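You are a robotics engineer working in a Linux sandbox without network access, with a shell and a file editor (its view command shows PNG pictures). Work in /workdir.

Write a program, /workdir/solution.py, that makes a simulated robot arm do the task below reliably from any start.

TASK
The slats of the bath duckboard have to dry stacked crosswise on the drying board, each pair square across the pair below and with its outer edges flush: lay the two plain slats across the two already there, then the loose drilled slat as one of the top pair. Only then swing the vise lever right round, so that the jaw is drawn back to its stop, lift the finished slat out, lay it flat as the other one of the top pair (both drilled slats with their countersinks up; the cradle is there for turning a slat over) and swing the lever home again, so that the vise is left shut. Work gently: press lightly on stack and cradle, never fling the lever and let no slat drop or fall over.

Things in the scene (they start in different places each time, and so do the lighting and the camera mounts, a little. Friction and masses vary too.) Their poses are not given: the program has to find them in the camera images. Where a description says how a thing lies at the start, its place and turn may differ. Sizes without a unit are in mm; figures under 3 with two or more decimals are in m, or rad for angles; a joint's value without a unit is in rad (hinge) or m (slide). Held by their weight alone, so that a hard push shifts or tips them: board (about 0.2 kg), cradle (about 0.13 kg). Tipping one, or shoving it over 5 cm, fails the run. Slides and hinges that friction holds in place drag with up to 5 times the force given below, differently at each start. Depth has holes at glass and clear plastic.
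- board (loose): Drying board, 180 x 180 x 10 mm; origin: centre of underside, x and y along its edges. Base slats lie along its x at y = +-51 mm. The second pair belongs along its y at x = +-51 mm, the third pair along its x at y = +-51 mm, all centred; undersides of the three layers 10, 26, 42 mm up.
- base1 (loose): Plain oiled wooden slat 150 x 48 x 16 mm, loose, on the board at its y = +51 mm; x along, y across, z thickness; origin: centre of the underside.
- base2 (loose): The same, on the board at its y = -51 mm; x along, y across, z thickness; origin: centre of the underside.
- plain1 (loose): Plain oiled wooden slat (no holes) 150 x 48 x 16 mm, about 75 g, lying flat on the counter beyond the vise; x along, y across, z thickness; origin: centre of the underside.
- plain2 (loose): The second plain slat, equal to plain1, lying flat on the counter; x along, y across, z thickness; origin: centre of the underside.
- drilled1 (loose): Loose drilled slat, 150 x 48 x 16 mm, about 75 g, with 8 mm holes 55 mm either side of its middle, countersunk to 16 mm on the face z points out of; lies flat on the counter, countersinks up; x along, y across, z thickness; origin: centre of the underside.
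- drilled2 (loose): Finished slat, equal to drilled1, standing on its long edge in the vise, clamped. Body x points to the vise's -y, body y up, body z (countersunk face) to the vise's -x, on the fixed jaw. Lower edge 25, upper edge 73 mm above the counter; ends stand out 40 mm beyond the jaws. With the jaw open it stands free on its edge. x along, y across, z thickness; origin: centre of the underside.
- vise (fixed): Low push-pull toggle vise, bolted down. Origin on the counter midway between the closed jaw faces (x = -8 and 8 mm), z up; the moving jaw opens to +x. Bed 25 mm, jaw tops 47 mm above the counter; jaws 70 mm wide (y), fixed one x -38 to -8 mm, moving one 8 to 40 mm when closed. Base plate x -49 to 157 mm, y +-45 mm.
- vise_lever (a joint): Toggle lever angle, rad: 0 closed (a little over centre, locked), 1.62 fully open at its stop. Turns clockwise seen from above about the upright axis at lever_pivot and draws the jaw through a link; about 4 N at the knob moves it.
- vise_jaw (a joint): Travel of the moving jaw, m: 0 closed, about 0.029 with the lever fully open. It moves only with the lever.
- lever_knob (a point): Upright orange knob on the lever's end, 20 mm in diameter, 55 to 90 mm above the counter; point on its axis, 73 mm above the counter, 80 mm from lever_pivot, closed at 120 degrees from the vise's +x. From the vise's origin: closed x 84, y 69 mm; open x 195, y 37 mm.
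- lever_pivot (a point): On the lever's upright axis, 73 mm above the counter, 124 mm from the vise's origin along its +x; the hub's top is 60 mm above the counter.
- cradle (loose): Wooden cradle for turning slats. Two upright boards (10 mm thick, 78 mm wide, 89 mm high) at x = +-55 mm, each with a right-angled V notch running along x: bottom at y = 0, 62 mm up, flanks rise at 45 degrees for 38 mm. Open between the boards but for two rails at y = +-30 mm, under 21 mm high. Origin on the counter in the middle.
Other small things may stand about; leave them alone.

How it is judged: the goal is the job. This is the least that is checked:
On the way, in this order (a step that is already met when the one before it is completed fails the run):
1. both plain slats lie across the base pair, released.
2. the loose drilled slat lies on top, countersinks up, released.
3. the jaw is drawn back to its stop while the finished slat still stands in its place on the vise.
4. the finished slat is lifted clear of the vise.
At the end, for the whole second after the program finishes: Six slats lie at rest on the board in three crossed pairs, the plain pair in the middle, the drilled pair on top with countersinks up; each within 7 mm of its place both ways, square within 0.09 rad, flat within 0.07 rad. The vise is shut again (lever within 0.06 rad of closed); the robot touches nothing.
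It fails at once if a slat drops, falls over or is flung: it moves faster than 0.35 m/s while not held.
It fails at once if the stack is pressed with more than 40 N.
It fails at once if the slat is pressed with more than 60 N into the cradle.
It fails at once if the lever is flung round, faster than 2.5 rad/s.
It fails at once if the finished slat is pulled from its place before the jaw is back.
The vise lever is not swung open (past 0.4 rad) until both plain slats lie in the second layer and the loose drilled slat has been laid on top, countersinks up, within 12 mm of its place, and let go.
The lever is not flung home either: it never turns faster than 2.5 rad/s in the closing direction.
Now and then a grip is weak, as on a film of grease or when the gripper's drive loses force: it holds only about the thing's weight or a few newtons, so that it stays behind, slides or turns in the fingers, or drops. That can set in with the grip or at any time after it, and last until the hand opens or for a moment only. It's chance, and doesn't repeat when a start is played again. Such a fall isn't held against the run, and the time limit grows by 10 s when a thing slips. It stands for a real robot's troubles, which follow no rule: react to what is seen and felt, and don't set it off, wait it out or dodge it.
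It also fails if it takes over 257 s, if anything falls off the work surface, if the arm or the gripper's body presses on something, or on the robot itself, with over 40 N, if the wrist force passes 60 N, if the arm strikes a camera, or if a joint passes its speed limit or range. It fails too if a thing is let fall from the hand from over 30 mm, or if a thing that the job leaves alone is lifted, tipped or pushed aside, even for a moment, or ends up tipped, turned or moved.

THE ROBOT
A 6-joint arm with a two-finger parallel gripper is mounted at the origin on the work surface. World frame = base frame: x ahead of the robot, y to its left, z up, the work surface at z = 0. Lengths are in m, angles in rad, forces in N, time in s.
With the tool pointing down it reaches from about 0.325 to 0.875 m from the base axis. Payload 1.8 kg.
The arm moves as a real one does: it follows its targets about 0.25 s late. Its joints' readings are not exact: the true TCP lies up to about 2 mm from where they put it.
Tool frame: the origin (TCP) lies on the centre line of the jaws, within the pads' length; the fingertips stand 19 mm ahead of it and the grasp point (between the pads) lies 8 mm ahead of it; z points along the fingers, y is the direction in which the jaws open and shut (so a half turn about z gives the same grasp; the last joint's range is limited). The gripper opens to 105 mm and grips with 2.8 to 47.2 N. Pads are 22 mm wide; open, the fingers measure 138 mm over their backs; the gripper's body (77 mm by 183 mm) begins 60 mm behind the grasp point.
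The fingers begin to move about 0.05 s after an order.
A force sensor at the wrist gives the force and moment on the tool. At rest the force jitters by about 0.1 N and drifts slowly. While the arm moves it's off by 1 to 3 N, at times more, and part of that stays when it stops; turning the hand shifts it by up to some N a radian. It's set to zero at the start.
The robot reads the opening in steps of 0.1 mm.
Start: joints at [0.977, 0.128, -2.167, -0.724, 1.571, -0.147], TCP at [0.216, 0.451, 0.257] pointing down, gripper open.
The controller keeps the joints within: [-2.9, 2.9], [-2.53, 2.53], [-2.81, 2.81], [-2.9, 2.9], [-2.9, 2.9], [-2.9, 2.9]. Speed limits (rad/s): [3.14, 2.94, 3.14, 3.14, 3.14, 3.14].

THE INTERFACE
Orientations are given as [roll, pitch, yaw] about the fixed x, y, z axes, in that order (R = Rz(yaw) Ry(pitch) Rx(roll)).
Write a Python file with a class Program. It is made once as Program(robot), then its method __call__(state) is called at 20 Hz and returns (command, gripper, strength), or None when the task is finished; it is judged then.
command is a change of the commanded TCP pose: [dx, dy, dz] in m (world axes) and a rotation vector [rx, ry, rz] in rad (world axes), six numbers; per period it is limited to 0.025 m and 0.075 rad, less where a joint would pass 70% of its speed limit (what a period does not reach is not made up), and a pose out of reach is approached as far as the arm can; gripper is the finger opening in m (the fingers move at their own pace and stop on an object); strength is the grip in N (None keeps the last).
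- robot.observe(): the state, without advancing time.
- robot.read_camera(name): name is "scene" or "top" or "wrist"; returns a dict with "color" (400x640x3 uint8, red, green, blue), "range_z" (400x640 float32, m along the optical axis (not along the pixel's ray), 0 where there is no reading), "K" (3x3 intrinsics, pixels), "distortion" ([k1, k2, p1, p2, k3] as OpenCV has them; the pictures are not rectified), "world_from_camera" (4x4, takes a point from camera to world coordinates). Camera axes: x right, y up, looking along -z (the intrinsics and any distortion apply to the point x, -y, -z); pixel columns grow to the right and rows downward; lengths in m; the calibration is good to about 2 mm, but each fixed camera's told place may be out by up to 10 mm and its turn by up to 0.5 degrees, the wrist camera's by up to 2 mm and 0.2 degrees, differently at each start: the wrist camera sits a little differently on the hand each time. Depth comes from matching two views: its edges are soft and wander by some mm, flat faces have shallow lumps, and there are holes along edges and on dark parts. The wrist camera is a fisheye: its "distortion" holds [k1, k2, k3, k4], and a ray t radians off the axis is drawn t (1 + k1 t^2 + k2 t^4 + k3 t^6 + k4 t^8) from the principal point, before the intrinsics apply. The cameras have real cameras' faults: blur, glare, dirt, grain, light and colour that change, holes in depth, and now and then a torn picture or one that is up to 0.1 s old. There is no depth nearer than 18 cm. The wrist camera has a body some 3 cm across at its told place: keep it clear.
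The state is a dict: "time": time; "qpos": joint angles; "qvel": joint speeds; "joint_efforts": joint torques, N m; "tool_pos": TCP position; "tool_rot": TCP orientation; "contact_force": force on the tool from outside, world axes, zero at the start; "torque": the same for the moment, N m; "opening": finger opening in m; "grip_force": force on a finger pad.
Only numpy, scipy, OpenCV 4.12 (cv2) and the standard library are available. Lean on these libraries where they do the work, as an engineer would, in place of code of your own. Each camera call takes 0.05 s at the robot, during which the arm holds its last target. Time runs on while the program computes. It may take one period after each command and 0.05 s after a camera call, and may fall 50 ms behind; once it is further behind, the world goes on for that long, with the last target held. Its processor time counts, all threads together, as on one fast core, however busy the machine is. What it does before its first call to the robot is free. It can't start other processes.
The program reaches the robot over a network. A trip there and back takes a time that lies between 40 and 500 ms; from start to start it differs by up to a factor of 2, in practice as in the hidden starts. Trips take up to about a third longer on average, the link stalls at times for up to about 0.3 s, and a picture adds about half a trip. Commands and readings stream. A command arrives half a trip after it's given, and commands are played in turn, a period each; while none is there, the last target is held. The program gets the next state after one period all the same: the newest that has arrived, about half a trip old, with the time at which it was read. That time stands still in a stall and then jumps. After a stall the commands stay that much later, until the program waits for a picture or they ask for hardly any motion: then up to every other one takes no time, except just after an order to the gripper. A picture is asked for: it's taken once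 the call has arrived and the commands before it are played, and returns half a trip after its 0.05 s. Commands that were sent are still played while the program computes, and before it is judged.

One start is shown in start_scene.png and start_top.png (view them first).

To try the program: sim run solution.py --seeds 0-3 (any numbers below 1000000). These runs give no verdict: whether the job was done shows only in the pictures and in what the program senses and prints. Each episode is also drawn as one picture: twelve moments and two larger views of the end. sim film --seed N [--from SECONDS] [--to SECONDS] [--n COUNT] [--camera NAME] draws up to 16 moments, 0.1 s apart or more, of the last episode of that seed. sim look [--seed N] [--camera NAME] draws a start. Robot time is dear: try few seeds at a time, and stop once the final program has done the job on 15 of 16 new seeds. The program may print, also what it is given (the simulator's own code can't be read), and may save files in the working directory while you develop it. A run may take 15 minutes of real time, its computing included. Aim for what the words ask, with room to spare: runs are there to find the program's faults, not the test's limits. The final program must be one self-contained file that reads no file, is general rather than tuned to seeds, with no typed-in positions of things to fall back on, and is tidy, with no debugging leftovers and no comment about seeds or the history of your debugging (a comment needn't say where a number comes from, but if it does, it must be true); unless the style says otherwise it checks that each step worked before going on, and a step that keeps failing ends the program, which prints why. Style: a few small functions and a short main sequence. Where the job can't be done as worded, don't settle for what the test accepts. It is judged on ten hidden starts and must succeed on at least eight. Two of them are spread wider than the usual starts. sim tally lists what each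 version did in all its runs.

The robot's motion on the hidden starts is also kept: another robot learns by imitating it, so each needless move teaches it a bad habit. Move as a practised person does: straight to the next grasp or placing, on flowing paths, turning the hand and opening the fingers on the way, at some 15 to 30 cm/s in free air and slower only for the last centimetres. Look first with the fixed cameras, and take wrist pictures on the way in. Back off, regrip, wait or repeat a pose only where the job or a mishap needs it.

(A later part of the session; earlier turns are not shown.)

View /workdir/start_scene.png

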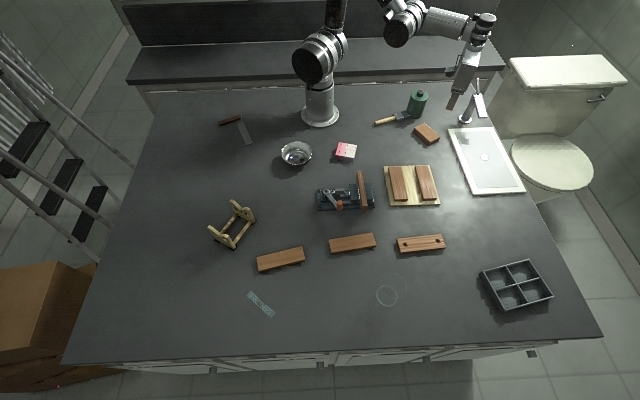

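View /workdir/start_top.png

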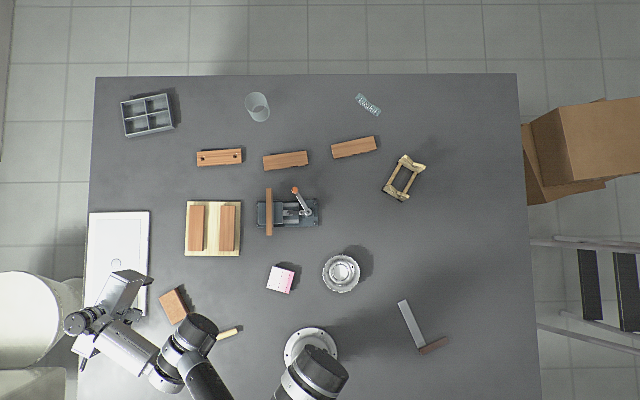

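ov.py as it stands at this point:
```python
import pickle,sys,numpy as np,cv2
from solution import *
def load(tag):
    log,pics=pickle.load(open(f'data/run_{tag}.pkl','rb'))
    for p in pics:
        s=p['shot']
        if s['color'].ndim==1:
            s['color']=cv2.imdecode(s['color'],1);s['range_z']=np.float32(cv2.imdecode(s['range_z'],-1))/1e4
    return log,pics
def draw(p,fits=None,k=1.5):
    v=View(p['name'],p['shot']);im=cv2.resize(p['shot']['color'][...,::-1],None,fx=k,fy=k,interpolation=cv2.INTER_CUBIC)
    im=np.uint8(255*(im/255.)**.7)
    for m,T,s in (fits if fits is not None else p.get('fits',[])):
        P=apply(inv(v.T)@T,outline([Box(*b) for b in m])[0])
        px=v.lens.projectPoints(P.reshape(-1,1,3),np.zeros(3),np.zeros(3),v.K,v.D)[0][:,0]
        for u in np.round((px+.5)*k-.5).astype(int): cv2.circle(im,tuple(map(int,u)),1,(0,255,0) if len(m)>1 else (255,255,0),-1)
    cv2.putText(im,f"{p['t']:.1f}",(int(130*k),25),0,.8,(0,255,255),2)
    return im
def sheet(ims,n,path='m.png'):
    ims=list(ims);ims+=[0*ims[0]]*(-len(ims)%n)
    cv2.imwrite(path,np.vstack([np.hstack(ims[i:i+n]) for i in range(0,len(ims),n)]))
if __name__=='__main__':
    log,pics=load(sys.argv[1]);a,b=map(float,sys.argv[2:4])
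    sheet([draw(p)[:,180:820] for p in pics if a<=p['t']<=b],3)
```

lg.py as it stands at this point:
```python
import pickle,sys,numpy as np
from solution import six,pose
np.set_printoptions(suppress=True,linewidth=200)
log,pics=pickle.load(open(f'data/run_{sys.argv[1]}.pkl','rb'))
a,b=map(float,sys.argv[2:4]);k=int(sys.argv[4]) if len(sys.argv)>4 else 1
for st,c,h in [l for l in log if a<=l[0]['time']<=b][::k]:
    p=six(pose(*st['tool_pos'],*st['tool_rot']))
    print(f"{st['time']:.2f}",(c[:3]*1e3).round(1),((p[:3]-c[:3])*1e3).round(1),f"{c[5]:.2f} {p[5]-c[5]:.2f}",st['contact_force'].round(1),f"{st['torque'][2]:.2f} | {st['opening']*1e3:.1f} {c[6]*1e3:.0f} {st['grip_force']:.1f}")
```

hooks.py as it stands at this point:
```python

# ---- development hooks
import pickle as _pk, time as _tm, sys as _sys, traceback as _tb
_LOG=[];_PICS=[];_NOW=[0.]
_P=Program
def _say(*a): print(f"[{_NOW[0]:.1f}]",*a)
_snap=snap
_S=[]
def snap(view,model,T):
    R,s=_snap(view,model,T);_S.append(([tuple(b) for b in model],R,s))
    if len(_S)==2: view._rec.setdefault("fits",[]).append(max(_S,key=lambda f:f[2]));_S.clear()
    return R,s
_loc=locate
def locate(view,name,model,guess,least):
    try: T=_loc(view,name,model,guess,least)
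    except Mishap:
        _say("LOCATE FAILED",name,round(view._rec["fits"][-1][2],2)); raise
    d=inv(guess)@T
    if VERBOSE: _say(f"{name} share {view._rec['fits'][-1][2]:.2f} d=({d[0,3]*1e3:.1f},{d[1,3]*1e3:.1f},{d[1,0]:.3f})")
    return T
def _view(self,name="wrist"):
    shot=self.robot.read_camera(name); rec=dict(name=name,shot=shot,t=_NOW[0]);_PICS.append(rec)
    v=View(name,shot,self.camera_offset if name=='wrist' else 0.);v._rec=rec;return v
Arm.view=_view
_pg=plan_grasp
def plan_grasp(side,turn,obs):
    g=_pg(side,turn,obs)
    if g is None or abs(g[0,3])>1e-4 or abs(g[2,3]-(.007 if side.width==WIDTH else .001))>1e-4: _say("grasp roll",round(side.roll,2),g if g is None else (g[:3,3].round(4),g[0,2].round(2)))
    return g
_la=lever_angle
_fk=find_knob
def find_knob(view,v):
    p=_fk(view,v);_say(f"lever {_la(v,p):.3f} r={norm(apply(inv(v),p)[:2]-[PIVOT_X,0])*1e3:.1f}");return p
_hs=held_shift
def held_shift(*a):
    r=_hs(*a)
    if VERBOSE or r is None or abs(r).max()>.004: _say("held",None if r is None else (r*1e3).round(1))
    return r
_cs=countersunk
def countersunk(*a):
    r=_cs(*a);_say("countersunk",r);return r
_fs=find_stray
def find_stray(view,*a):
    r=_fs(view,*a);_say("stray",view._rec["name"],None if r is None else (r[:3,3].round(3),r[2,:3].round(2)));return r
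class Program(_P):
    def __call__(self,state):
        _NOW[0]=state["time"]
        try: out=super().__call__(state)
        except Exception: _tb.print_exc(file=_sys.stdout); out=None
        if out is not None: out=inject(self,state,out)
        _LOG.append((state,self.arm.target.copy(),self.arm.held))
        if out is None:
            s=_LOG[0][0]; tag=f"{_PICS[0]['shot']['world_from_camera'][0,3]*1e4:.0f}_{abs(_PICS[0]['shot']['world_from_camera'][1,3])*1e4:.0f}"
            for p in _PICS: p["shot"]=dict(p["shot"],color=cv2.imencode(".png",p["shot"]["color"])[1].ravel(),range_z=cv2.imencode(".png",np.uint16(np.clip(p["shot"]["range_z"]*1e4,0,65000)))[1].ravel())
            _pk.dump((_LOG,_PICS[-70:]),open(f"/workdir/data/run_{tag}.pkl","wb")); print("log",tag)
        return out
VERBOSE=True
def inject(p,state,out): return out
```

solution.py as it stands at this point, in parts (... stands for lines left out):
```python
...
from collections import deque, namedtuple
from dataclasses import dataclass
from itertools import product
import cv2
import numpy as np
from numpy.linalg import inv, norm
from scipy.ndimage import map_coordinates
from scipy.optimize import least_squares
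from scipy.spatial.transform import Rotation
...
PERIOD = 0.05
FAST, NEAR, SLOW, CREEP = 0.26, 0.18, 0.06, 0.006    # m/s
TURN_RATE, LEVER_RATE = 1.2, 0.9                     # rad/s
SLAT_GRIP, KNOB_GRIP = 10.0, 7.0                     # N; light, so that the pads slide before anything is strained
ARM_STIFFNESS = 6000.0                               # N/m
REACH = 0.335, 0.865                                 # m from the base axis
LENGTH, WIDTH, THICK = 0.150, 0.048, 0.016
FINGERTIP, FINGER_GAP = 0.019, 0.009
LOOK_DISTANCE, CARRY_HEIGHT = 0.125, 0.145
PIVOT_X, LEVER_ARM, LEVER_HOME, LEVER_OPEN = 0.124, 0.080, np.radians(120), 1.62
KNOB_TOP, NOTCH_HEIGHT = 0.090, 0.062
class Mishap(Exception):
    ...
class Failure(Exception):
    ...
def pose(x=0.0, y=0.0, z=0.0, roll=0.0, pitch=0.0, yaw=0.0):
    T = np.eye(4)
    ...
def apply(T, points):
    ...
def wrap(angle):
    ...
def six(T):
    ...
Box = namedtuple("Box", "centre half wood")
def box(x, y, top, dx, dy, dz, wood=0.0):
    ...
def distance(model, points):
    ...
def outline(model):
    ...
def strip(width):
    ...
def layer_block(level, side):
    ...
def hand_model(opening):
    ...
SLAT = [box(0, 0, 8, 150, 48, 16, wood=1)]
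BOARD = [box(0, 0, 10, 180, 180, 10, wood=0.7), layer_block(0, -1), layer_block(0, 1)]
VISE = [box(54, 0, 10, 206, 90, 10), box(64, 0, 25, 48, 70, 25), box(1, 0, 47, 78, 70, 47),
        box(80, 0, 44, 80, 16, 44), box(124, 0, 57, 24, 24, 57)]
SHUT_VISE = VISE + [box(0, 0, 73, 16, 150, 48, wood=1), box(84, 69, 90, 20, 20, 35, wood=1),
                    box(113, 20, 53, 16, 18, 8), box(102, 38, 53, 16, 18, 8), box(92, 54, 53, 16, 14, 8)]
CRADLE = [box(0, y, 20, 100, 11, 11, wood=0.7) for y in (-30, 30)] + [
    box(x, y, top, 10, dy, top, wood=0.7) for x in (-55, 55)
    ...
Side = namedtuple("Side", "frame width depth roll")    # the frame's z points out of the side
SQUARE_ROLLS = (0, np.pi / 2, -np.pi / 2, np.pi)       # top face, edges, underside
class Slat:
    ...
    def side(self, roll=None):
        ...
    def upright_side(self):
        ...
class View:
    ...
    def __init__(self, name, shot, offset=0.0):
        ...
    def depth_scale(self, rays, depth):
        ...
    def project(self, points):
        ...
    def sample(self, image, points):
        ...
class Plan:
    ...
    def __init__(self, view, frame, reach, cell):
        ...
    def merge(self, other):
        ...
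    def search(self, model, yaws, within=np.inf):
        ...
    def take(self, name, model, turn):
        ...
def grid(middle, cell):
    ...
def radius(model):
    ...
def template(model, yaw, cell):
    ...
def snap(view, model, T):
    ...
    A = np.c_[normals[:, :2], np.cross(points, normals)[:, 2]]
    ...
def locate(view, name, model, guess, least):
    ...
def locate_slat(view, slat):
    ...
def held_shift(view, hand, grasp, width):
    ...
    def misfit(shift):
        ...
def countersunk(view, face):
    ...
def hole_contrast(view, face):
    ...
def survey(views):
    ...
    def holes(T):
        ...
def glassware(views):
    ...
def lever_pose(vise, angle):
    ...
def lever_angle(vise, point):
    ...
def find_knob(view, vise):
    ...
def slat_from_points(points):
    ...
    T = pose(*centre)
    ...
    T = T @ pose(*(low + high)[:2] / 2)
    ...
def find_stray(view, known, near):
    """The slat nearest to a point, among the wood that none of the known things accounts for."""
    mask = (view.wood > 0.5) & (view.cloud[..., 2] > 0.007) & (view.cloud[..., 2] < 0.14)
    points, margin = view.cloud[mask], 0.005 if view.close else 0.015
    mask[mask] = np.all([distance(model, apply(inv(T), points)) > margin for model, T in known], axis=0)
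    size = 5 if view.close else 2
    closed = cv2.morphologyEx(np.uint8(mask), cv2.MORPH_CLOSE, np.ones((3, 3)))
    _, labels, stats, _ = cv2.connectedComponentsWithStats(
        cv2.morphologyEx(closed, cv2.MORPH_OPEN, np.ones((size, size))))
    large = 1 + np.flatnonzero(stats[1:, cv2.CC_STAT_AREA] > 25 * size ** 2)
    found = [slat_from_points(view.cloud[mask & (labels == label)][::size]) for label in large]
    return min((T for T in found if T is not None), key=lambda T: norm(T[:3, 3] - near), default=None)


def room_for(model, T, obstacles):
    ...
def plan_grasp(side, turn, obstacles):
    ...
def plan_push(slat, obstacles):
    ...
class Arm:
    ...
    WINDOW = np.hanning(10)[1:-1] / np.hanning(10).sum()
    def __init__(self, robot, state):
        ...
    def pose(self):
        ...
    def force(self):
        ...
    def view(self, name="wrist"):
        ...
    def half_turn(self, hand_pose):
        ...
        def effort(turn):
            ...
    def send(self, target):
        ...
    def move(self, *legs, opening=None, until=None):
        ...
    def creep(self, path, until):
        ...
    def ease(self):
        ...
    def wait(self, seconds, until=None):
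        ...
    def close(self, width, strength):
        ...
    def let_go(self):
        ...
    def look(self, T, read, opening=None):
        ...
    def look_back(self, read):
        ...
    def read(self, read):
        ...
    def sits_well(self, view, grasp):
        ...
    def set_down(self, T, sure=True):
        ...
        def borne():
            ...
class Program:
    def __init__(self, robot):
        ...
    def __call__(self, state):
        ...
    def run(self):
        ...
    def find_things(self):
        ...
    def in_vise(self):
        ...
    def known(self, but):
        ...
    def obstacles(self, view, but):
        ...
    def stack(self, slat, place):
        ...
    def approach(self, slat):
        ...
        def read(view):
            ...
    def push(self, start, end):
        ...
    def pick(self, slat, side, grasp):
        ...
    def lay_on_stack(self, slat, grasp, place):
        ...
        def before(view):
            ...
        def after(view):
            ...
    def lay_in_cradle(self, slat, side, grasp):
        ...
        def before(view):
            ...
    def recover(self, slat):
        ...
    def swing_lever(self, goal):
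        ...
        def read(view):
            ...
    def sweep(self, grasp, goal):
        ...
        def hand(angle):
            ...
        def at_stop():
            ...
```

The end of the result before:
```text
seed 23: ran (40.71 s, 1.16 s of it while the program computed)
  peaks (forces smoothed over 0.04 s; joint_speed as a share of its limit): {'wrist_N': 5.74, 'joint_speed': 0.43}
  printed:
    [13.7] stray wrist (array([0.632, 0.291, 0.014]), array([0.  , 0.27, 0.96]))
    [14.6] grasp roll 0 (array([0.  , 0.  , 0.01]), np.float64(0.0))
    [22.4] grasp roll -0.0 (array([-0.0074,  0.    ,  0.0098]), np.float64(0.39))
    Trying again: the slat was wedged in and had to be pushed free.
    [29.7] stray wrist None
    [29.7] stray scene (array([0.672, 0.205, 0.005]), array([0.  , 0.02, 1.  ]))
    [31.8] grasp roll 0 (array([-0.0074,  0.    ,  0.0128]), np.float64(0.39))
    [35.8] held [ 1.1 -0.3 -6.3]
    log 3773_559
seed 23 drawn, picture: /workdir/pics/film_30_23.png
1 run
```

```bash
cd /workdir; python3 - <<'E'
from ov import *
log,pics=load('3773_559');sheet([draw(p,k=1) for p in pics if p['t']>13][:12],3)
E
python3 lg.py 3773_559 25 29 4
```

View /workdir/m.png

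```text
25.00 [599.8  67.   50. ] [ 0.4  0.5 30.5] -0.49 0.00 [-2.4 -4.6  0.7] -0.00 | 0.5 0 0.0
25.20 [599.8  67.   42. ] [-0.2  0.4 22.5] -0.49 -0.00 [-2.6 -4.4 -0.4] -0.00 | 0.5 0 0.0
25.40 [599.8  67.   34. ] [-0.6  0.4 21. ] -0.49 -0.00 [-3.  -4.5  0.1] -0.00 | 0.5 0 0.0
25.60 [599.8  67.   26. ] [-1.6  0.4 20.2] -0.49 0.00 [-2.9 -4.3 -0.5] -0.01 | 0.5 0 0.0
25.80 [602.7  72.4  24. ] [-4.8 -5.  13.7] -0.49 -0.00 [-3.3 -4.6 -0.3] 0.00 | 0.5 0 0.0
26.00 [606.5  79.5  24. ] [ -6.9 -12.2   6.9] -0.49 -0.00 [-2.7 -5.  -0.6] -0.01 | 0.5 0 0.0
26.20 [610.3  86.7  24. ] [ -8.7 -19.4   1.9] -0.49 -0.01 [-3.1 -4.4 -0.2] -0.00 | 0.5 0 0.0
26.40 [614.1  93.9  24. ] [ -7.3 -21.4   2.8] -0.49 -0.01 [-2.8 -4.6  0.1] -0.00 | 0.5 0 0.0
26.60 [617.9 101.1  24. ] [ -8.3 -18.8   1.9] -0.49 -0.00 [-3.1 -5.1  0.6] -0.01 | 0.5 0 0.2
26.80 [621.8 108.2  24. ] [ -8.9 -17.9   1.3] -0.49 -0.00 [-3.1 -5.2  0. ] -0.01 | 0.5 0 0.2
27.00 [625.6 115.4  24. ] [ -9.2 -17.7   1.1] -0.49 0.00 [-3.2 -4.4  0.1] 0.00 | 0.5 0 0.2
27.20 [629.4 122.6  24. ] [ -9.3 -17.7   1. ] -0.49 0.00 [-3.1 -4.8  0.8] -0.00 | 0.5 0 0.2
27.40 [629.4 122.6  24. ] [ -5.5 -10.6   0.9] -0.49 0.00 [-3.2 -4.7  0.5] 0.00 | 0.5 0 0.2
27.60 [629.4 122.6  24. ] [-2.  -3.8  0.9] -0.49 0.00 [-3.  -4.8  0.3] -0.01 | 0.5 0 0.2
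27.80 [629.4 122.6  24. ] [-0.2 -0.4  0.8] -0.49 0.00 [-2.9 -4.7  0.4] -0.01 | 0.5 0 0.1
28.00 [626.4 119.6  24.8] [3.1 3.2 0. ] -0.49 -0.00 [-2.8 -4.8 -0.3] -0.01 | 0.5 0 0.1
28.20 [624.4 117.7  41.5] [  5.1   5.3 -16.7] -0.49 -0.00 [-2.9 -4.9 -0.2] -0.00 | 0.5 0 0.1
28.40 [624.4 117.7  74.8] [  5.1   5.2 -50. ] -0.49 -0.00 [-2.  -4.9  0.3] -0.01 | 0.5 0 0.0
28.60 [624.4 117.7 127.6] [  0.8   4.8 -96.9] -0.49 0.00 [-2.7 -5.  -0.5] -0.01 | 0.5 0 0.0
28.80 [624.4 117.7 180.4] [   0.9    4.9 -119.5] -0.49 0.01 [-2.6 -4.2 -0. ] -0.00 | 0.5 0 0.0
29.00 [624.4 117.7 220. ] [   0.     4.8 -118.1] -0.49 0.01 [-2.2 -3.7  0.1] -0.01 | 0.5 0 0.0
```

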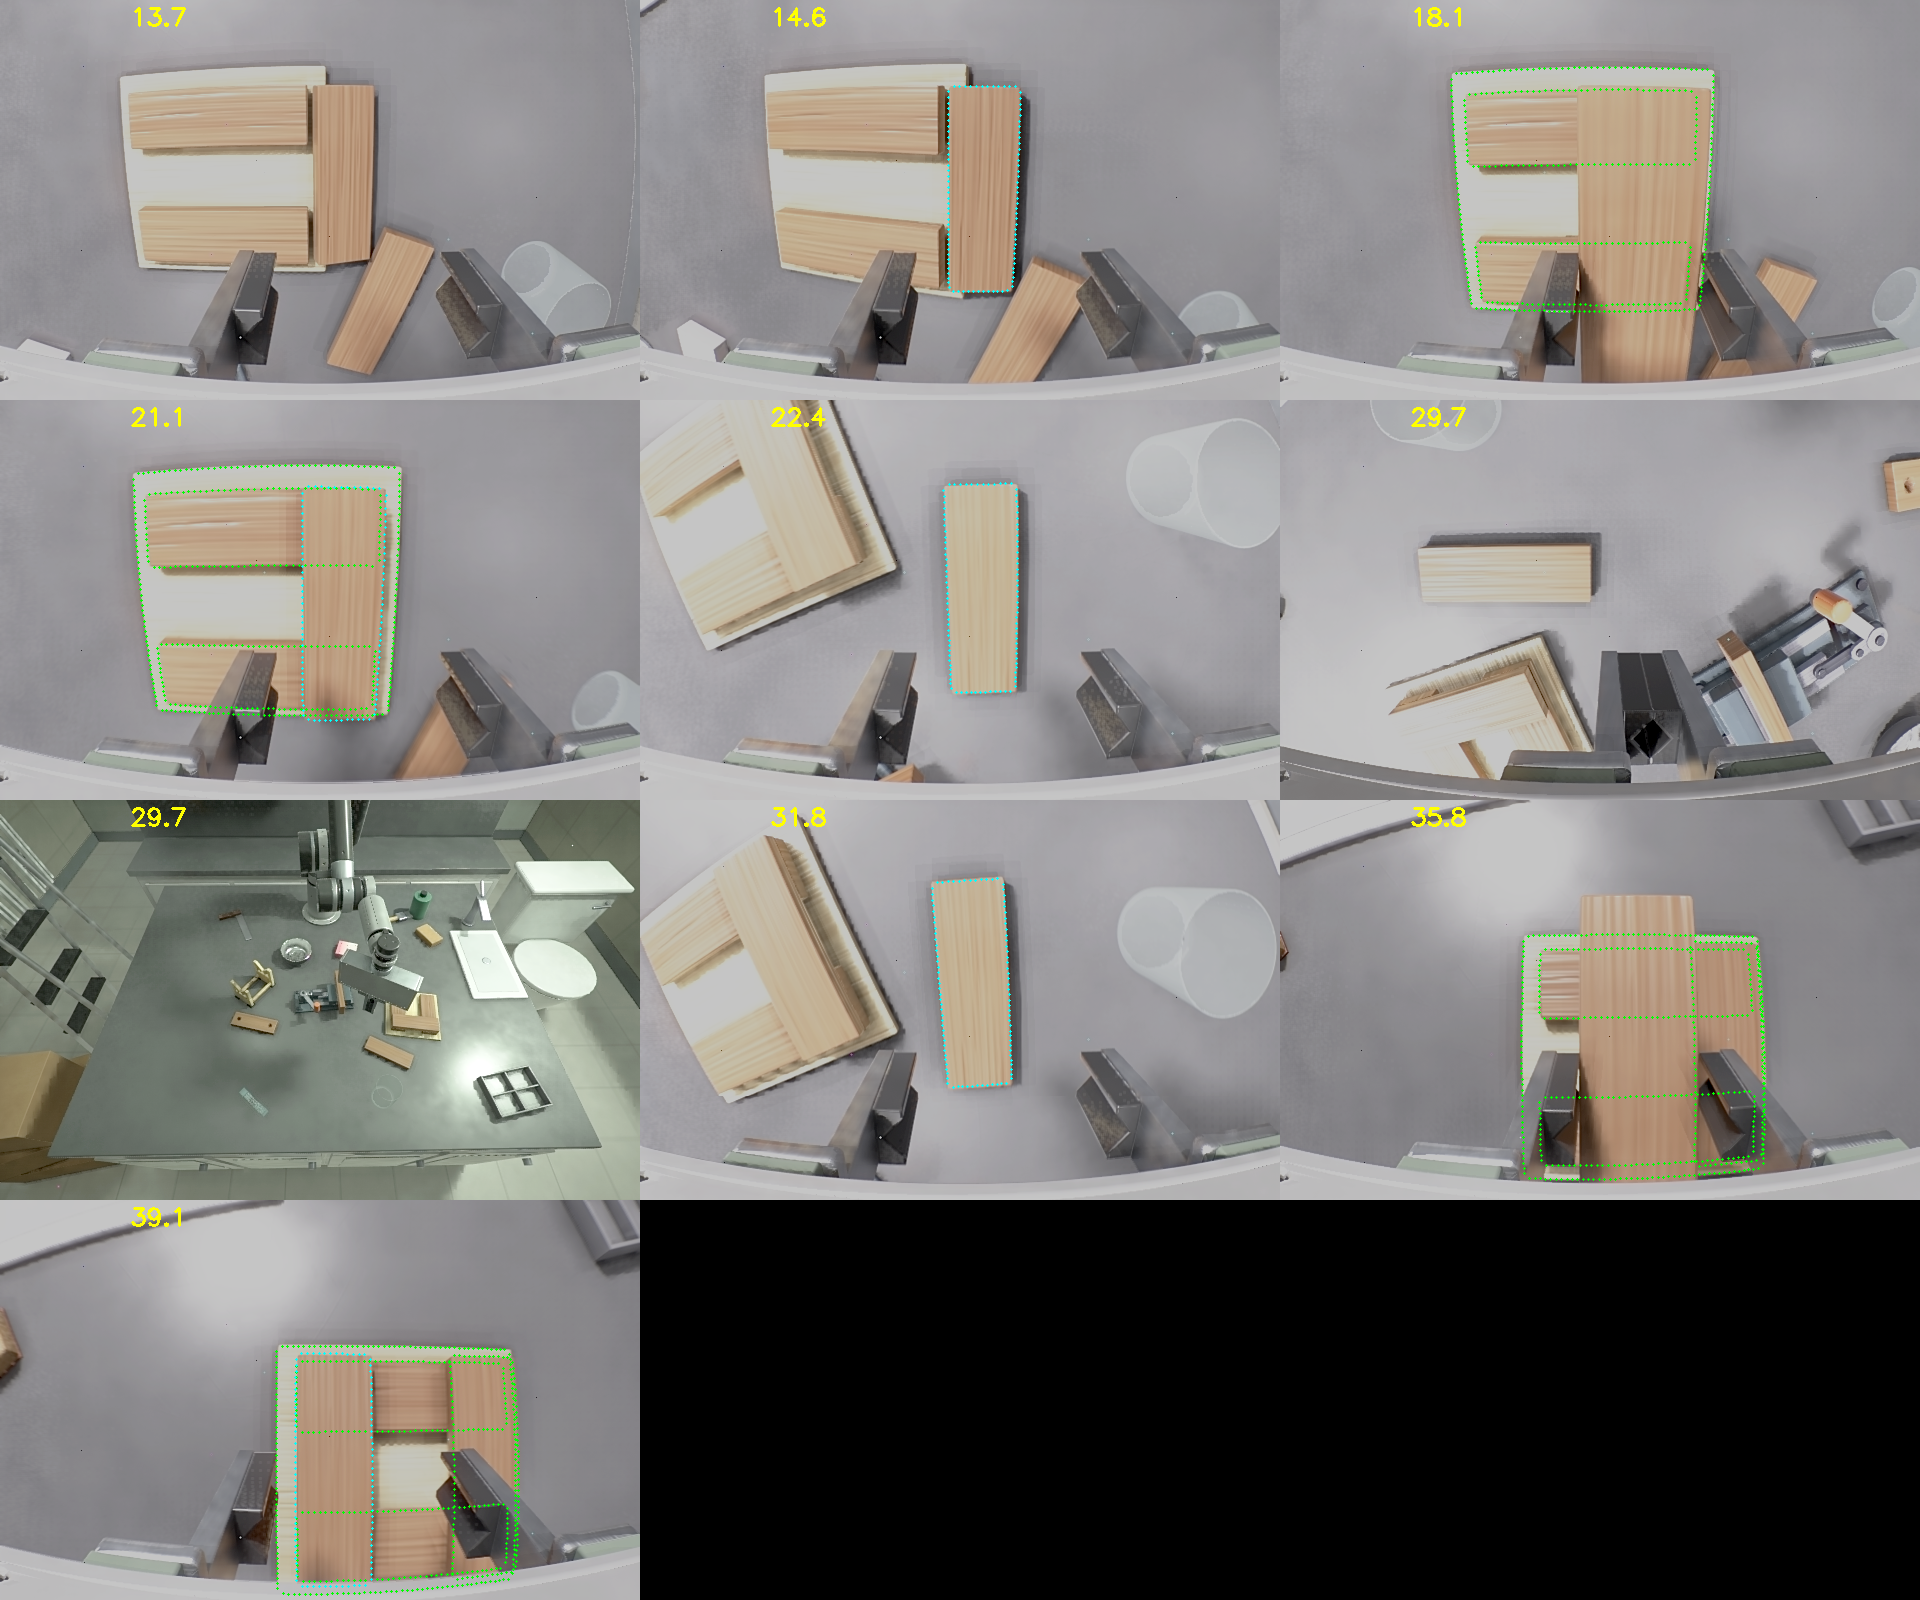

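```bash
cd /workdir; sed -i 's/(view.wood > 0.5)/(view.wood > 0.3)/' solution.py; cat solution.py hooks.py > dev.py; echo "VERBOSE=True" >> dev.py; sed -n '1,135p;440,800p' solution.py
```

```bash
cd /workdir; sleep 1; sim run dev.py --seeds 30-33 | grep -v "held\|drawn"
```

```text
"""Stack the duckboard slats crosswise, taking the last one from the vise by way of the cradle.

The fixed cameras find everything roughly; a wrist picture on the way in fixes each pose.
Motions are generators that yield one command per period. Poses are 4x4 matrices.
"""
from collections import deque, namedtuple
from dataclasses import dataclass
from itertools import product

import cv2
import numpy as np
from numpy.linalg import inv, norm
from scipy.ndimage import map_coordinates
from scipy.optimize import least_squares
from scipy.spatial.transform import Rotation

cv2.setNumThreads(1)

PERIOD = 0.05
FAST, NEAR, SLOW, CREEP = 0.26, 0.18, 0.06, 0.006    # m/s
TURN_RATE, LEVER_RATE = 1.2, 0.9                     # rad/s
SLAT_GRIP, KNOB_GRIP = 10.0, 7.0                     # N; light, so that the pads slide before anything is strained
ARM_STIFFNESS = 6000.0                               # N/m
REACH = 0.335, 0.865                                 # m from the base axis
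LENGTH, WIDTH, THICK = 0.150, 0.048, 0.016
FINGERTIP, FINGER_GAP = 0.019, 0.009
LOOK_DISTANCE, CARRY_HEIGHT = 0.125, 0.145
PIVOT_X, LEVER_ARM, LEVER_HOME, LEVER_OPEN = 0.124, 0.080, np.radians(120), 1.62
KNOB_TOP, NOTCH_HEIGHT = 0.090, 0.062


class Mishap(Exception):
    """A step went wrong and may be tried again."""


class Failure(Exception):
    """The job cannot go on."""


# ---------------------------------------------------------------- geometry

def pose(x=0.0, y=0.0, z=0.0, roll=0.0, pitch=0.0, yaw=0.0):
    T = np.eye(4)
    T[:3, :3] = Rotation.from_euler("xyz", [roll, pitch, yaw]).as_matrix()
    T[:3, 3] = x, y, z
    return T


def apply(T, points):
    return np.asarray(points) @ T[:3, :3].T + T[:3, 3]


def wrap(angle):
    return (angle + np.pi) % (2 * np.pi) - np.pi


def six(T):
    """Position and angles of a hand pose, in the ranges that the wrist passes without a jump."""
    roll, pitch, yaw = Rotation.from_matrix(T[:3, :3]).as_euler("xyz")
    bearing = np.arctan2(T[1, 3], T[0, 3])
    return np.r_[T[:3, 3], roll % (2 * np.pi), pitch, bearing + wrap(yaw - bearing)]


Box = namedtuple("Box", "centre half wood")


def box(x, y, top, dx, dy, dz, wood=0.0):
    """A block of a model, in mm; wood says how warm its colour is."""
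    return Box(np.array([x, y, top - dz / 2]) / 1000, np.array([dx, dy, dz]) / 2000, wood)


def distance(model, points):
    """How far points lie outside a model (negative inside)."""
    return np.min([(np.abs(points - b.centre) - b.half).max(-1) for b in model], axis=0)


def outline(model):
    """Points along the top edges of a model's blocks, and their outward normals."""
    points, normals = [], []
    for b, axis, sign in product(model, (0, 1), (-1, 1)):
        normal, along = sign * np.eye(3)[axis], np.eye(3)[1 - axis]
        count = round(b.half[1 - axis] / 0.002)
        steps = np.linspace(-1, 1, count + 2)[1:-1, None]
        points.append(b.centre + b.half * (normal + [0, 0, 1] + steps * along))
        normals.append(np.tile(normal, (count, 1)))
    return np.vstack(points), np.vstack(normals)


def strip(width):
    """The upper part of a slat that shows a side of this width."""
    return [box(0, 0, 16, 150, width * 1000, 16, wood=1)]


def layer_block(level, side):
    """A slat in its place on the board; level 0 is the base pair."""
    if level == 1:
        return box(51 * side, 0, 42, 48, 150, 16, wood=1)
    return box(0, 51 * side, 26 + 16 * level, 150, 48, 16, wood=1)


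def hand_model(opening):
    """Fingers, body and camera in the tool frame, with the space that they come in through."""
    fingers = [box(0, side * (opening * 500 + 8.25), 19, 26, 16.5, 71) for side in (-1, 1)]
    return fingers + [box(0, 0, -52, 77, 183, 300), box(75, 0, -116, 40, 40, 200)]


SLAT = [box(0, 0, 8, 150, 48, 16, wood=1)]
BOARD = [box(0, 0, 10, 180, 180, 10, wood=0.7), layer_block(0, -1), layer_block(0, 1)]
VISE = [box(54, 0, 10, 206, 90, 10), box(64, 0, 25, 48, 70, 25), box(1, 0, 47, 78, 70, 47),
        box(80, 0, 44, 80, 16, 44), box(124, 0, 57, 24, 24, 57)]
SHUT_VISE = VISE + [box(0, 0, 73, 16, 150, 48, wood=1), box(84, 69, 90, 20, 20, 35, wood=1),
                    box(113, 20, 53, 16, 18, 8), box(102, 38, 53, 16, 18, 8), box(92, 54, 53, 16, 14, 8)]
CRADLE = [box(0, y, 20, 100, 11, 11, wood=0.7) for y in (-30, 30)] + [
    box(x, y, top, 10, dy, top, wood=0.7) for x in (-55, 55)
    for y, top, dy in ((-33, 89, 12), (-18, 80, 18), (0, 66, 18), (18, 80, 18), (33, 89, 12))]


Side = namedtuple("Side", "frame width depth roll")    # the frame's z points out of the side
SQUARE_ROLLS = (0, np.pi / 2, -np.pi / 2, np.pi)       # top face, edges, underside


@dataclass(eq=False)
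class Slat:
    pose: np.ndarray            # at its centre; z points out of the face that belongs on top
    drilled: bool
    mishaps: int = 0            # after one, the wrong face may be up

    def side(self, roll=None):
        """The slat as seen from a direction rolled about its length; by default, the best to grasp from."""
        if roll is None:
            sides = [self.side(roll) for roll in SQUARE_ROLLS]
            return max(sides, key=lambda side: min(side.frame[2, 2], 0.62))
        c, s = np.abs([np.cos(roll), np.sin(roll)]).round(9)
        width, depth = c * WIDTH + s * THICK, s * WIDTH + c * THICK
        return Side(self.pose @ pose(roll=roll) @ pose(z=depth / 2), width, depth, roll)
    return grasp if room > 0 else None


def plan_push(slat, obstacles):
    """Hand poses between which shut fingers push a wedged slat lengthwise to where it can be grasped."""
    heading = np.arctan2(slat.pose[1, 0], slat.pose[0, 0])
    for way, end in product((0.05, 0.09), (0, np.pi)):
        line = pose(*slat.pose[:3, 3], yaw=heading + end)
        moved = Slat(pose(*way * line[:3, 0]) @ slat.pose, slat.drilled)
        hands = [line @ pose(x, 0, FINGERTIP - 0.003, roll=np.pi, yaw=np.pi / 2)
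                 for x in np.linspace(-0.105, way - 0.092, 4)]
        if (all(room_for(hand_model(0), T, obstacles) > 0.001 for T in hands)
                and room_for(SLAT, moved.pose, obstacles) > -0.004
                and plan_grasp(moved.upright_side(), pose(), obstacles) is not None):
            return hands[0], hands[-1]
    raise Failure("a slat lies where the hand has no room to take it")


# ---------------------------------------------------------------- motion

class Arm:
    """Turns paths into commands. A target is a hand's six() and the opening; recent targets are
    averaged, which rounds the corners within and between moves."""
    WINDOW = np.hanning(10)[1:-1] / np.hanning(10).sum()

    def __init__(self, robot, state):
        self.robot, self.state = robot, state
        self.sent = six(self.pose)
        self.target = np.r_[self.sent, state["opening"]]
        self.recent = deque([self.sent] * len(self.WINDOW), maxlen=len(self.WINDOW))
        self.strength = SLAT_GRIP
        self.held = None            # width of what is between the fingers
        self.camera_mount = inv(self.pose) @ robot.read_camera("wrist")["world_from_camera"]
        self.camera_offset = 0.0    # of the wrist camera from its told place, along the jaws

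    @property
    def pose(self):
        return pose(*self.state["tool_pos"], *self.state["tool_rot"])

    @property
    def force(self):
        return np.array(self.state["contact_force"])

    def view(self, name="wrist"):
        return View(name, self.robot.read_camera(name), self.camera_offset if name == "wrist" else 0.0)

    def half_turn(self, hand_pose):
        """No turn or a half turn, whichever makes hand_pose(turn) the easier one to reach."""
        def effort(turn):
            x, y, *_, yaw = six(hand_pose(turn))
            twist = abs(yaw - np.arctan2(y, x))
            return abs(yaw - self.target[5]) + 0.5 * twist + 10 * (twist > 2.5)
        return min((pose(), pose(yaw=np.pi)), key=effort)

    def send(self, target):
        """One period towards a target, keeping watch on the grip."""
        self.target = np.array(target)
        self.recent.append(self.target[:6].copy())
        step = self.WINDOW @ self.recent - self.sent
        step /= max(1, norm(step[:3]) / 0.024, norm(step[3:]) / 0.07)
        turn = Rotation.from_euler("xyz", (self.sent + step)[3:]) * Rotation.from_euler("xyz", self.sent[3:]).inv()
        self.sent = self.sent + step
        yield np.r_[step[:3], turn.as_rotvec()], float(target[6]), self.strength
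        if self.held and self.state["opening"] > self.held + 0.003:    # forced apart
            self.strength = min(self.strength + 2, 25.0)
        if self.held and self.state["opening"] < self.held - 0.006:
            self.held = None
            raise Mishap("it slipped from the fingers")

    def move(self, *legs, opening=None, until=None):
        """Go through (pose, speed) legs; true if until() ended the move."""
        for T, speed in legs:
            goal = np.r_[six(T), self.target[6] if opening is None else opening]
            step = goal - self.target
            seconds = max(norm(step[:3]) / speed, norm(step[3:6]) / TURN_RATE, PERIOD)
            for target in np.linspace(self.target, goal, round(seconds / PERIOD) + 1)[1:]:
                target[:2] *= np.clip(norm(target[:2]), *REACH) / norm(target[:2])
                yield from self.send(target)
                if until and until():
                    return True
        return False

    def creep(self, path, until):
        """Follow a path, a pose per period, until something is felt; true if it was."""
        for T in path:
            stamp = self.state["time"]
            yield from self.send(np.r_[six(T), self.target[6]])
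            while self.state["time"] == stamp:
                yield from self.send(self.target)
            if until():
                return True
        return False

    def ease(self):
        """Bring the target straight back to where the hand is, which takes the load off a contact."""
        self.recent.extend([six(self.pose)] * len(self.WINDOW))
        yield from self.send(np.r_[six(self.pose), self.target[6]])

    def wait(self, seconds, until=None):
        for _ in range(round(seconds / PERIOD)):
            if until and until():
                return
            yield from self.send(self.target)

    def close(self, width, strength):
        """Shut the fingers softly on a thing of known width; gives the force that this puts on the hand."""
        yield from self.wait(1.3, until=lambda: norm(self.state["tool_pos"] - self.target[:3]) < 0.006)
        self.strength, unloaded = strength, self.force
        while self.target[6] > max(width - 0.012, 0.004):
            yield from self.send(self.target - [0, 0, 0, 0, 0, 0, 0.004])
        yield from self.wait(0.6, until=lambda: self.state["grip_force"] > strength / 2)
        if abs(self.state["opening"] - width) > 0.004:
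            raise Mishap("the fingers did not close on it")
        self.held = width
        return self.force - unloaded

    def let_go(self):
        self.held, width = None, min(self.state["opening"], 0.085)
        self.target[6] = width + 2 * FINGER_GAP
        yield from self.ease()
        yield from self.wait(1.0, until=lambda: self.state["opening"] > width + 0.003)

    def look(self, T, read, opening=None):
        """Come down the hand's axis to a pose and read a wrist picture, taken on the way."""
        yield from self.move((T @ pose(z=-0.03), FAST), (T @ pose(z=0.02), 0.08), opening=opening)
        return (yield from self.read(read))

    def look_back(self, read):
        """Rise from what was let go and read a wrist picture, taken on the way."""
        T = self.pose
        yield from self.move(*((pose(z=z) @ T, speed) for z, speed in ((0.015, 0.12), (0.105, FAST), (0.135, 0.08))))
        return (yield from self.read(read))

    def read(self, read):
        """Read a wrist picture; a spoilt one is taken again."""
        for _ in range(2):
            try:
                return read(self.view())
            except Mishap:
                yield from self.wait(0.25)
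        return read(self.view())

    def sits_well(self, view, grasp):
        """Whether the held slat is still as it was grasped; small shifts are taken into account."""
        if self.held not in (WIDTH, THICK):
            return False
        grasp[1, 3] = 0
        shift = held_shift(view, view.told @ inv(self.camera_mount), grasp, self.held)
        if shift is None or abs(shift[0]) > 0.012 or abs(shift[2]) > 0.009 * WIDTH / self.held:
            return False
        if abs(shift[0]) > 0.003:
            grasp[0, 3] -= shift[0]
        if self.held == WIDTH:    # the jaws centre the slat, so a sideways shift is the camera's
            grasp[1, 3] = -shift[1]
            self.camera_offset -= 0.7 * shift[1] * grasp[1, 1]
        return True

    def set_down(self, T, sure=True):
        """Lower the held slat until it is borne, at about the hand pose T, and let go."""
        hanging = [self.force[2]]

        def borne():
            height, force = self.state["tool_pos"][2] - T[2, 3], self.force[2]
            if height > 0.008:
                hanging.append(force)
            return force - hanging[0] > 9 or (height < 0.004 and force - np.median(hanging[-9:]) > 3)

        speeds = (NEAR, SLOW, 0.03) if sure else (0.04, 0.02, 0.02)
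        above = [(pose(z=z) @ T, speed) for z, speed in zip((0.035, 0.008, 0.001), speeds)]
        last = (pose(z=z) @ T for z in np.arange(0.001, -0.010, -CREEP * PERIOD))
        rests = (yield from self.move(*above, until=borne)) or (yield from self.creep(last, borne))
        yield from self.let_go()
        if not rests:
            raise Mishap("the slat found nothing to rest on")


# ---------------------------------------------------------------- the job

class Program:
    def __init__(self, robot):
        self.robot, self.arm, self.steps = robot, None, self.run()

    def __call__(self, state):
        self.arm = self.arm or Arm(self.robot, state)
        self.arm.state = state
        try:
            return next(self.steps, None)
        except Failure as reason:
            print(f"Stopped: {reason}.")
            return None

    def run(self):
        self.find_things()
        *plain, drilled, finished = self.slats
        plain.sort(key=lambda slat: norm(slat.pose[:3, 3] - self.board[:3, 3]))
        yield from self.stack(plain[0], layer_block(1, -1))
        yield from self.stack(plain[1], layer_block(1, 1))
        yield from self.stack(drilled, layer_block(2, -1))
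        yield from self.swing_lever(LEVER_OPEN)
        finished.pose = self.in_vise()
        yield from self.stack(finished, layer_block(2, 1))
        yield from self.swing_lever(0.0)
        yield from self.arm.wait(0.35)
        print("Done: the slats are stacked and the vise is shut.")

    def find_things(self):
        for _ in range(4):
            try:
                views = [self.arm.view(name) for name in ("top", "scene")]
                self.vise, self.board, self.cradle, self.slats = survey(views)
            except Mishap as mishap:
                reason = mishap
                continue
            self.slats.append(Slat(self.in_vise(), drilled=True))
            self.glass, self.lever, self.vise_fixed, self.pile = glassware(views), 0.0, False, list(BOARD)
            return
        raise Failure(reason)

    def in_vise(self):
        return self.vise @ pose(z=0.049, roll=np.pi / 2, yaw=-np.pi / 2)

    def known(self, but):
        """Models and poses of everything that has been found, but for one slat."""
        knob = [box(0, 0, 0, 20, 20, 35)], lever_pose(self.vise, self.lever)
        slats = [(SLAT, slat.pose) for slat in self.slats if slat is not but]
        return [(BOARD, self.board), (VISE, self.vise), (CRADLE, self.cradle), knob, *slats]

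    def obstacles(self, view, but):
        """Points that the hand must miss: those in the picture, the glass and the known things."""
        seen = view.cloud[::4, ::4].reshape(-1, 3)
        tops = np.vstack([apply(T, outline(model)[0]) for model, T in self.known(but)])
        walls = [tops[tops[:, 2] > 0.06] * [1, 1, share] for share in (0.8, 0.6, 0.4)]
        points, side = np.vstack([seen[seen[:, 2] > 0.006], self.glass, tops, *walls]), but.side()
        x, y, z = apply(inv(side.frame), points).T
        own = (np.abs(x) < LENGTH / 2 + 0.012) & (np.abs(y) < side.width / 2 + 0.006) & (z < 0.008)
        return np.vstack([points[~own & (np.hypot(x, y) < 0.22)], np.ones((3, 3))])

    def stack(self, slat, place):
        """Bring a slat to its place, through the cradle if it has to be turned."""
        for _ in range(9):
            try:
                side, grasp = yield from self.approach(slat)
                yield from self.pick(slat, side, grasp)
                if side.roll:
                    yield from self.lay_in_cradle(slat, side, grasp)
                elif (yield from self.lay_on_stack(slat, grasp, place)):
                    self.pile.append(place._replace(centre=apply(inv(self.board), slat.pose[:3, 3])))
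                    return
            except Mishap as mishap:
                if self.arm.held:
                    raise Failure(mishap) from None
                print(f"Trying again: {mishap}.")
                yield from self.recover(slat)
        raise Failure("a slat could not be brought to its place")

    def approach(self, slat):
        """Look at a slat on the way in; gives the side to take it by and the hand's pose in that side's frame."""
        arm, seen, above = self.arm, slat.side(), pose(z=LOOK_DISTANCE, roll=np.pi)
        turn = arm.half_turn(lambda turn: seen.frame @ turn @ above)
        hover = seen.frame @ turn @ above
        hover[2, 3] = max(hover[2, 3], 0.14)

        def read(view):
            locate_slat(view, slat)
            if slat.mishaps and slat.drilled and seen.width == WIDTH:
                if countersunk(view, slat.side().frame) != (seen.roll == 0):
                    slat.pose = slat.pose @ pose(roll=np.pi)
            return self.obstacles(view, but=slat)

        obstacles = yield from arm.look(hover, read, opening=seen.width + 2 * FINGER_GAP)
        if slat.side().width != seen.width:
            return (yield from self.approach(slat))
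        for side in (slat.side(), slat.upright_side()):    # a leaning slat is taken by its corners
            grasp = plan_grasp(side, turn, obstacles)
            if grasp is not None:
                return side, grasp
        yield from self.push(*plan_push(slat, obstacles))
        raise Mishap("the slat was wedged in and had to be pushed free")

    def push(self, start, end):
        arm, unloaded = self.arm, self.arm.force
        turn = arm.half_turn(lambda turn: start @ turn)
        yield from arm.move((pose(z=0.13) @ start @ turn, FAST), opening=0.0)
        yield from arm.move((pose(z=0.04) @ start @ turn, 0.1), (start @ turn, 0.04), (end @ turn, 0.04),
                            until=lambda: norm(arm.force - unloaded) > 10)
        yield from arm.wait(0.6, until=lambda: norm(arm.force - unloaded) > 10)
        yield from arm.ease()
        yield from arm.move((pose(*0.005 * np.sign(start - end)[:3, 3]) @ arm.pose, 0.03))

    def pick(self, slat, side, grasp):
        """Grasp and lift a slat, and bring the grasp up to date with what is felt and seen."""
        arm, unloaded = self.arm, self.arm.force
        legs = [(side.frame @ pose(z=z) @ grasp, speed) for z, speed in ((0.04, NEAR), (0.01, 0.1), (0, SLOW))]
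        if (yield from arm.move(*legs, opening=side.width + 2 * FINGER_GAP,
                                until=lambda: norm(arm.force - unloaded) > 12)):
            yield from arm.ease()
            raise Mishap("the hand met something on its way in")
        strain = yield from arm.close(side.width, SLAT_GRIP)
        T = pose(*strain[:2] / ARM_STIFFNESS) @ side.frame @ grasp
        grasp[[0, 2], 3] = (inv(side.frame) @ arm.pose)[[0, 2], 3]
        rise = max(CARRY_HEIGHT - slat.pose[2, 3], 0.07)
        yield from arm.move(*((pose(z=z) @ T, speed) for z, speed in ((0.004, 0.04), (0.015, 0.1), (rise, NEAR))))
        if abs(grasp[0, 3]) > 0.01 and side.roll in SQUARE_ROLLS and slat.mishaps < 3:
            yield from arm.wait(0.3)    # held off centre, it may have swung down
            if not (yield from arm.read(lambda view: arm.sits_well(view, grasp))):
                yield from arm.set_down(T, sure=False)
                raise Mishap("the slat shifted in the fingers")

    def lay_on_stack(self, slat, grasp, place):
        """Lay the held slat in its place; true if it is then seen to lie there."""
        arm = self.arm
        face = pose(*place.centre + [0, 0, THICK / 2], yaw=np.pi / 2 * (place.half[1] > place.half[0]))
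        face = face @ arm.half_turn(lambda turn: self.board @ face @ turn @ grasp)

        def before(view):
            self.board = locate(view, "board", self.pile, self.board, 0.1)
            return arm.sits_well(view, grasp)

        def after(view):
            self.board = locate(view, "board", self.pile, self.board, 0.1)
            slat.pose = self.board @ face @ pose(z=-THICK / 2)
            locate_slat(view, slat)

        sure = yield from arm.look(self.board @ pose(*-place.centre[:2] / 2, 0.08) @ face @ grasp, before)
        yield from arm.set_down(self.board @ face @ grasp, sure)
        yield from arm.look_back(after)
        error = inv(self.board @ face) @ slat.side().frame
        return np.abs(error[:2, 3]).max() < 0.0045 and abs(error[1, 0]) < 0.05

    def lay_in_cradle(self, slat, side, grasp):
        """Lay the held slat in the notch, with its top face as far up as the hand's tilt allows."""
        arm = self.arm
        roll = next(roll for roll in np.radians([45, -45, 135, -135]) if abs(wrap(roll + side.roll)) < 0.8)
        turn = arm.half_turn(lambda turn: self.cradle @ turn @ grasp)
        seat = turn @ pose(-0.3 * grasp[0, 3], np.sin(2 * roll) * (WIDTH - THICK) / 8 ** 0.5,
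                           NOTCH_HEIGHT + (WIDTH + THICK) / 8 ** 0.5, roll=roll)

        def before(view):
            self.cradle = locate(view, "cradle", CRADLE, self.cradle, 0.1)
            return arm.sits_well(view, grasp)

        aside = pose(x=-0.045, y=3 * (side.width - THICK))    # so that the held slat does not hide the cradle
        sure = yield from arm.look(self.cradle @ turn @ pose(z=0.19) @ grasp @ aside, before)
        slat.pose = self.cradle @ seat
        yield from arm.set_down(slat.side(side.roll).frame @ grasp, sure)
        yield from arm.move((arm.pose @ pose(z=-0.02), 0.1), (arm.pose @ pose(z=-0.07), NEAR))

    def recover(self, slat):
        """Clear the hand and find out where the slat is now."""
        arm = self.arm
        x, y, *_, yaw = arm.target[:6]
        if 0 < arm.target[6] < arm.state["opening"] - 0.002 and arm.state["grip_force"] > 0.5:
            yield from arm.let_go()
        yield from arm.move((pose(z=0.05) @ pose(*arm.target[:6]), NEAR), (pose(x, y, 0.22, np.pi, 0, yaw), FAST))
        yield from arm.wait(0.7)
        for name in ("wrist", "scene", "top") * 2:
            found = find_stray(arm.view(name), self.known(but=slat), np.array([x, y, 0]))
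            if found is not None:
                slat.pose, slat.mishaps = found, slat.mishaps + 1
                return
        raise Failure("a slat is lost")
```

```text
seed 30: ran (67.14 s, 0.65 s of it while the program computed)
  peaks (forces smoothed over 0.04 s; joint_speed as a share of its limit): {'wrist_N': 15.16, 'joint_speed': 0.43}
  printed:
    [4.0] slat share 1.00 d=(-0.7,1.4,-0.063)
    [8.8] board share 0.51 d=(0.6,1.2,0.033)
    [11.3] board share 0.57 d=(-0.7,0.4,0.001)
    [11.3] slat share 1.00 d=(0.3,-0.3,0.005)
    [14.3] slat share 1.00 d=(1.1,1.8,0.034)
    [19.7] board share 0.32 d=(0.2,-0.7,-0.002)
    [22.3] board share 0.45 d=(0.2,0.1,0.004)
    [22.3] slat share 1.00 d=(0.7,-2.2,-0.002)
    [23.5] slat share 0.97 d=(6.7,-0.5,-0.065)
    [27.9] board share 0.27 d=(-0.1,0.8,-0.003)
    [30.7] board share 0.40 d=(0.2,0.8,0.004)
    [30.7] slat share 0.98 d=(0.5,1.6,-0.004)
    [32.3] vise share 0.52 d=(1.0,5.6,-0.057)
    [32.3] lever -0.001 r=81.4
    [37.5] lever 1.615 r=82.8
    [39.2] slat share 0.92 d=(-1.0,-0.6,0.003)
    [43.9] cradle share 0.56 d=(2.5,-2.8,-0.057)
    [48.8] slat share 0.82 d=(1.1,-2.7,0.002)
    [54.2] board share 0.23 d=(0.2,-0.1,-0.005)
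    [57.5] board share 0.30 d=(-0.4,-0.2,0.005)
    [57.5] slat share 0.95 d=(-2.9,-1.1,-0.000)
    [60.0] lever 1.607 r=82.2
    [65.2] lever 0.002 r=81.4
    Done: the slats are stacked and the vise is shut.
    log 3851_389
seed 31: ran (68.35 s, 0.85 s of it while the program computed)
  peaks (forces smoothed over 0.04 s; joint_speed as a share of its limit): {'wrist_N': 18.95, 'joint_speed': 0.44}
  printed:
    [2.9] slat share 1.00 d=(1.4,1.5,0.056)
    [7.0] board share 0.37 d=(-3.1,1.4,-0.010)
    [10.2] board share 0.55 d=(-1.1,-0.1,-0.003)
    [10.2] slat share 0.99 d=(1.0,0.0,-0.001)
    [13.4] slat share 1.00 d=(6.5,2.8,0.000)
    [18.9] board share 0.30 d=(-0.2,0.0,0.002)
    [21.9] board share 0.44 d=(-0.3,0.1,0.001)
    [21.9] slat share 0.94 d=(0.6,-2.0,-0.000)
    [23.3] slat share 0.99 d=(1.3,2.7,-0.042)
    [28.3] board share 0.23 d=(0.9,-1.5,-0.002)
    [31.2] board share 0.36 d=(0.3,0.4,0.002)
    [31.2] slat share 0.99 d=(0.3,0.2,-0.002)
    [33.1] vise share 0.52 d=(-1.6,-6.1,0.101)
    [33.1] lever -0.002 r=81.1
    [38.8] lever 1.635 r=82.5
    [40.5] slat share 0.88 d=(0.7,0.4,0.003)
    [44.9] cradle share 0.53 d=(1.0,-4.5,-0.027)
    [49.8] slat share 0.82 d=(-1.2,-1.6,0.001)
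    [55.1] board share 0.24 d=(-0.2,-0.2,-0.001)
    [58.3] board share 0.30 d=(-0.3,0.0,-0.000)
    [58.3] slat share 1.00 d=(-1.9,-2.1,-0.003)
    [60.9] lever 1.621 r=82.6
    [66.3] lever -0.015 r=81.3
    Done: the slats are stacked and the vise is shut.
    log 3649_500
seed 32: ran (70.35 s, 0.73 s of it while the program computed)
  peaks (forces smoothed over 0.04 s; joint_speed as a share of its limit): {'wrist_N': 16.89, 'joint_speed': 0.42}
  printed:
    [3.9] slat share 0.99 d=(0.0,-3.1,-0.072)
    [3.9] grasp roll 0 (array([0.0374, 0.    , 0.0098]), np.float64(-0.39))
    [9.4] board share 0.54 d=(8.0,-9.0,-0.065)
    [12.2] board share 0.58 d=(0.5,0.2,-0.003)
    [12.2] slat share 0.97 d=(0.9,-1.0,0.007)
    [15.3] slat share 1.00 d=(-2.3,-9.3,-0.027)
    [20.8] board share 0.30 d=(0.2,-0.4,0.004)
    [23.7] board share 0.44 d=(-0.5,0.1,-0.002)
    [23.7] slat share 0.98 d=(1.0,-0.6,-0.001)
    [25.5] slat share 1.00 d=(-4.9,-3.6,0.007)
    [30.0] board share 0.23 d=(0.6,0.3,-0.000)
    [33.1] board share 0.39 d=(0.2,0.1,-0.003)
    [33.1] slat share 1.00 d=(0.2,1.3,0.004)
    [35.2] vise share 0.50 d=(5.4,7.0,-0.077)
    [35.2] lever 0.000 r=81.5
    [40.4] lever 1.626 r=82.8
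    [42.2] slat share 0.88 d=(-3.4,0.3,-0.004)
    [46.6] cradle share 0.55 d=(-4.3,-2.9,-0.039)
    [51.6] slat share 0.84 d=(-1.1,-2.4,-0.002)
    [57.2] board share 0.22 d=(-0.2,-0.4,0.001)
    [60.2] board share 0.29 d=(-0.0,-0.3,0.004)
    [60.2] slat share 1.00 d=(-0.8,-1.1,-0.001)
    [63.0] lever 1.618 r=83.0
    [68.3] lever 0.003 r=80.9
    Done: the slats are stacked and the vise is shut.
    log 3857_307
seed 33: ran (74.21 s, 0.74 s of it while the program computed)
  peaks (forces smoothed over 0.04 s; joint_speed as a share of its limit): {'wrist_N': 19.5, 'joint_speed': 0.44}
  printed:
    [3.2] slat share 0.98 d=(5.1,-1.4,0.071)
    [7.0] board share 0.44 d=(-6.3,0.5,0.090)
    [10.1] board share 0.63 d=(0.4,-0.0,-0.003)
    [10.1] slat share 1.00 d=(0.7,-0.8,-0.001)
    [13.7] slat share 1.00 d=(5.6,-4.7,0.029)
    Trying again: it slipped from the fingers.
    [17.3] stray wrist (array([ 0.603, -0.363,  0.008]), array([0.  , 0.01, 1.  ]))
    [18.3] slat share 1.00 d=(0.8,-0.3,-0.018)
    [24.4] board share 0.31 d=(0.2,0.2,-0.003)
    [27.1] board share 0.44 d=(-0.1,-0.1,0.001)
    [27.1] slat share 1.00 d=(-0.8,0.1,-0.005)
    [29.4] slat share 1.00 d=(8.1,0.3,-0.029)
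    [29.4] grasp roll 0 (array([0.0038, 0.    , 0.0088]), np.float64(-0.2))
    [34.1] board share 0.37 d=(-2.6,1.7,0.001)
    [37.1] board share 0.40 d=(-0.2,0.0,-0.003)
    [37.1] slat share 0.99 d=(0.6,1.4,0.004)
    [39.6] vise share 0.51 d=(-1.3,9.4,-0.015)
    [39.6] lever -0.004 r=80.9
    [45.1] lever 1.657 r=84.2
    [46.9] slat share 0.88 d=(2.9,1.1,-0.008)
    [51.1] cradle share 0.58 d=(-11.9,-6.5,0.115)
    [56.1] slat share 0.86 d=(-1.7,-1.6,0.005)
    [61.3] board share 0.20 d=(0.3,-0.4,0.004)
    [64.2] board share 0.30 d=(-0.2,-0.3,-0.002)
    [64.2] slat share 1.00 d=(-0.7,-1.4,-0.003)
    [66.8] lever 1.646 r=84.2
    [72.2] lever -0.008 r=81.0
    Done: the slats are stacked and the vise is shut.
    log 3898_324
4 run
```

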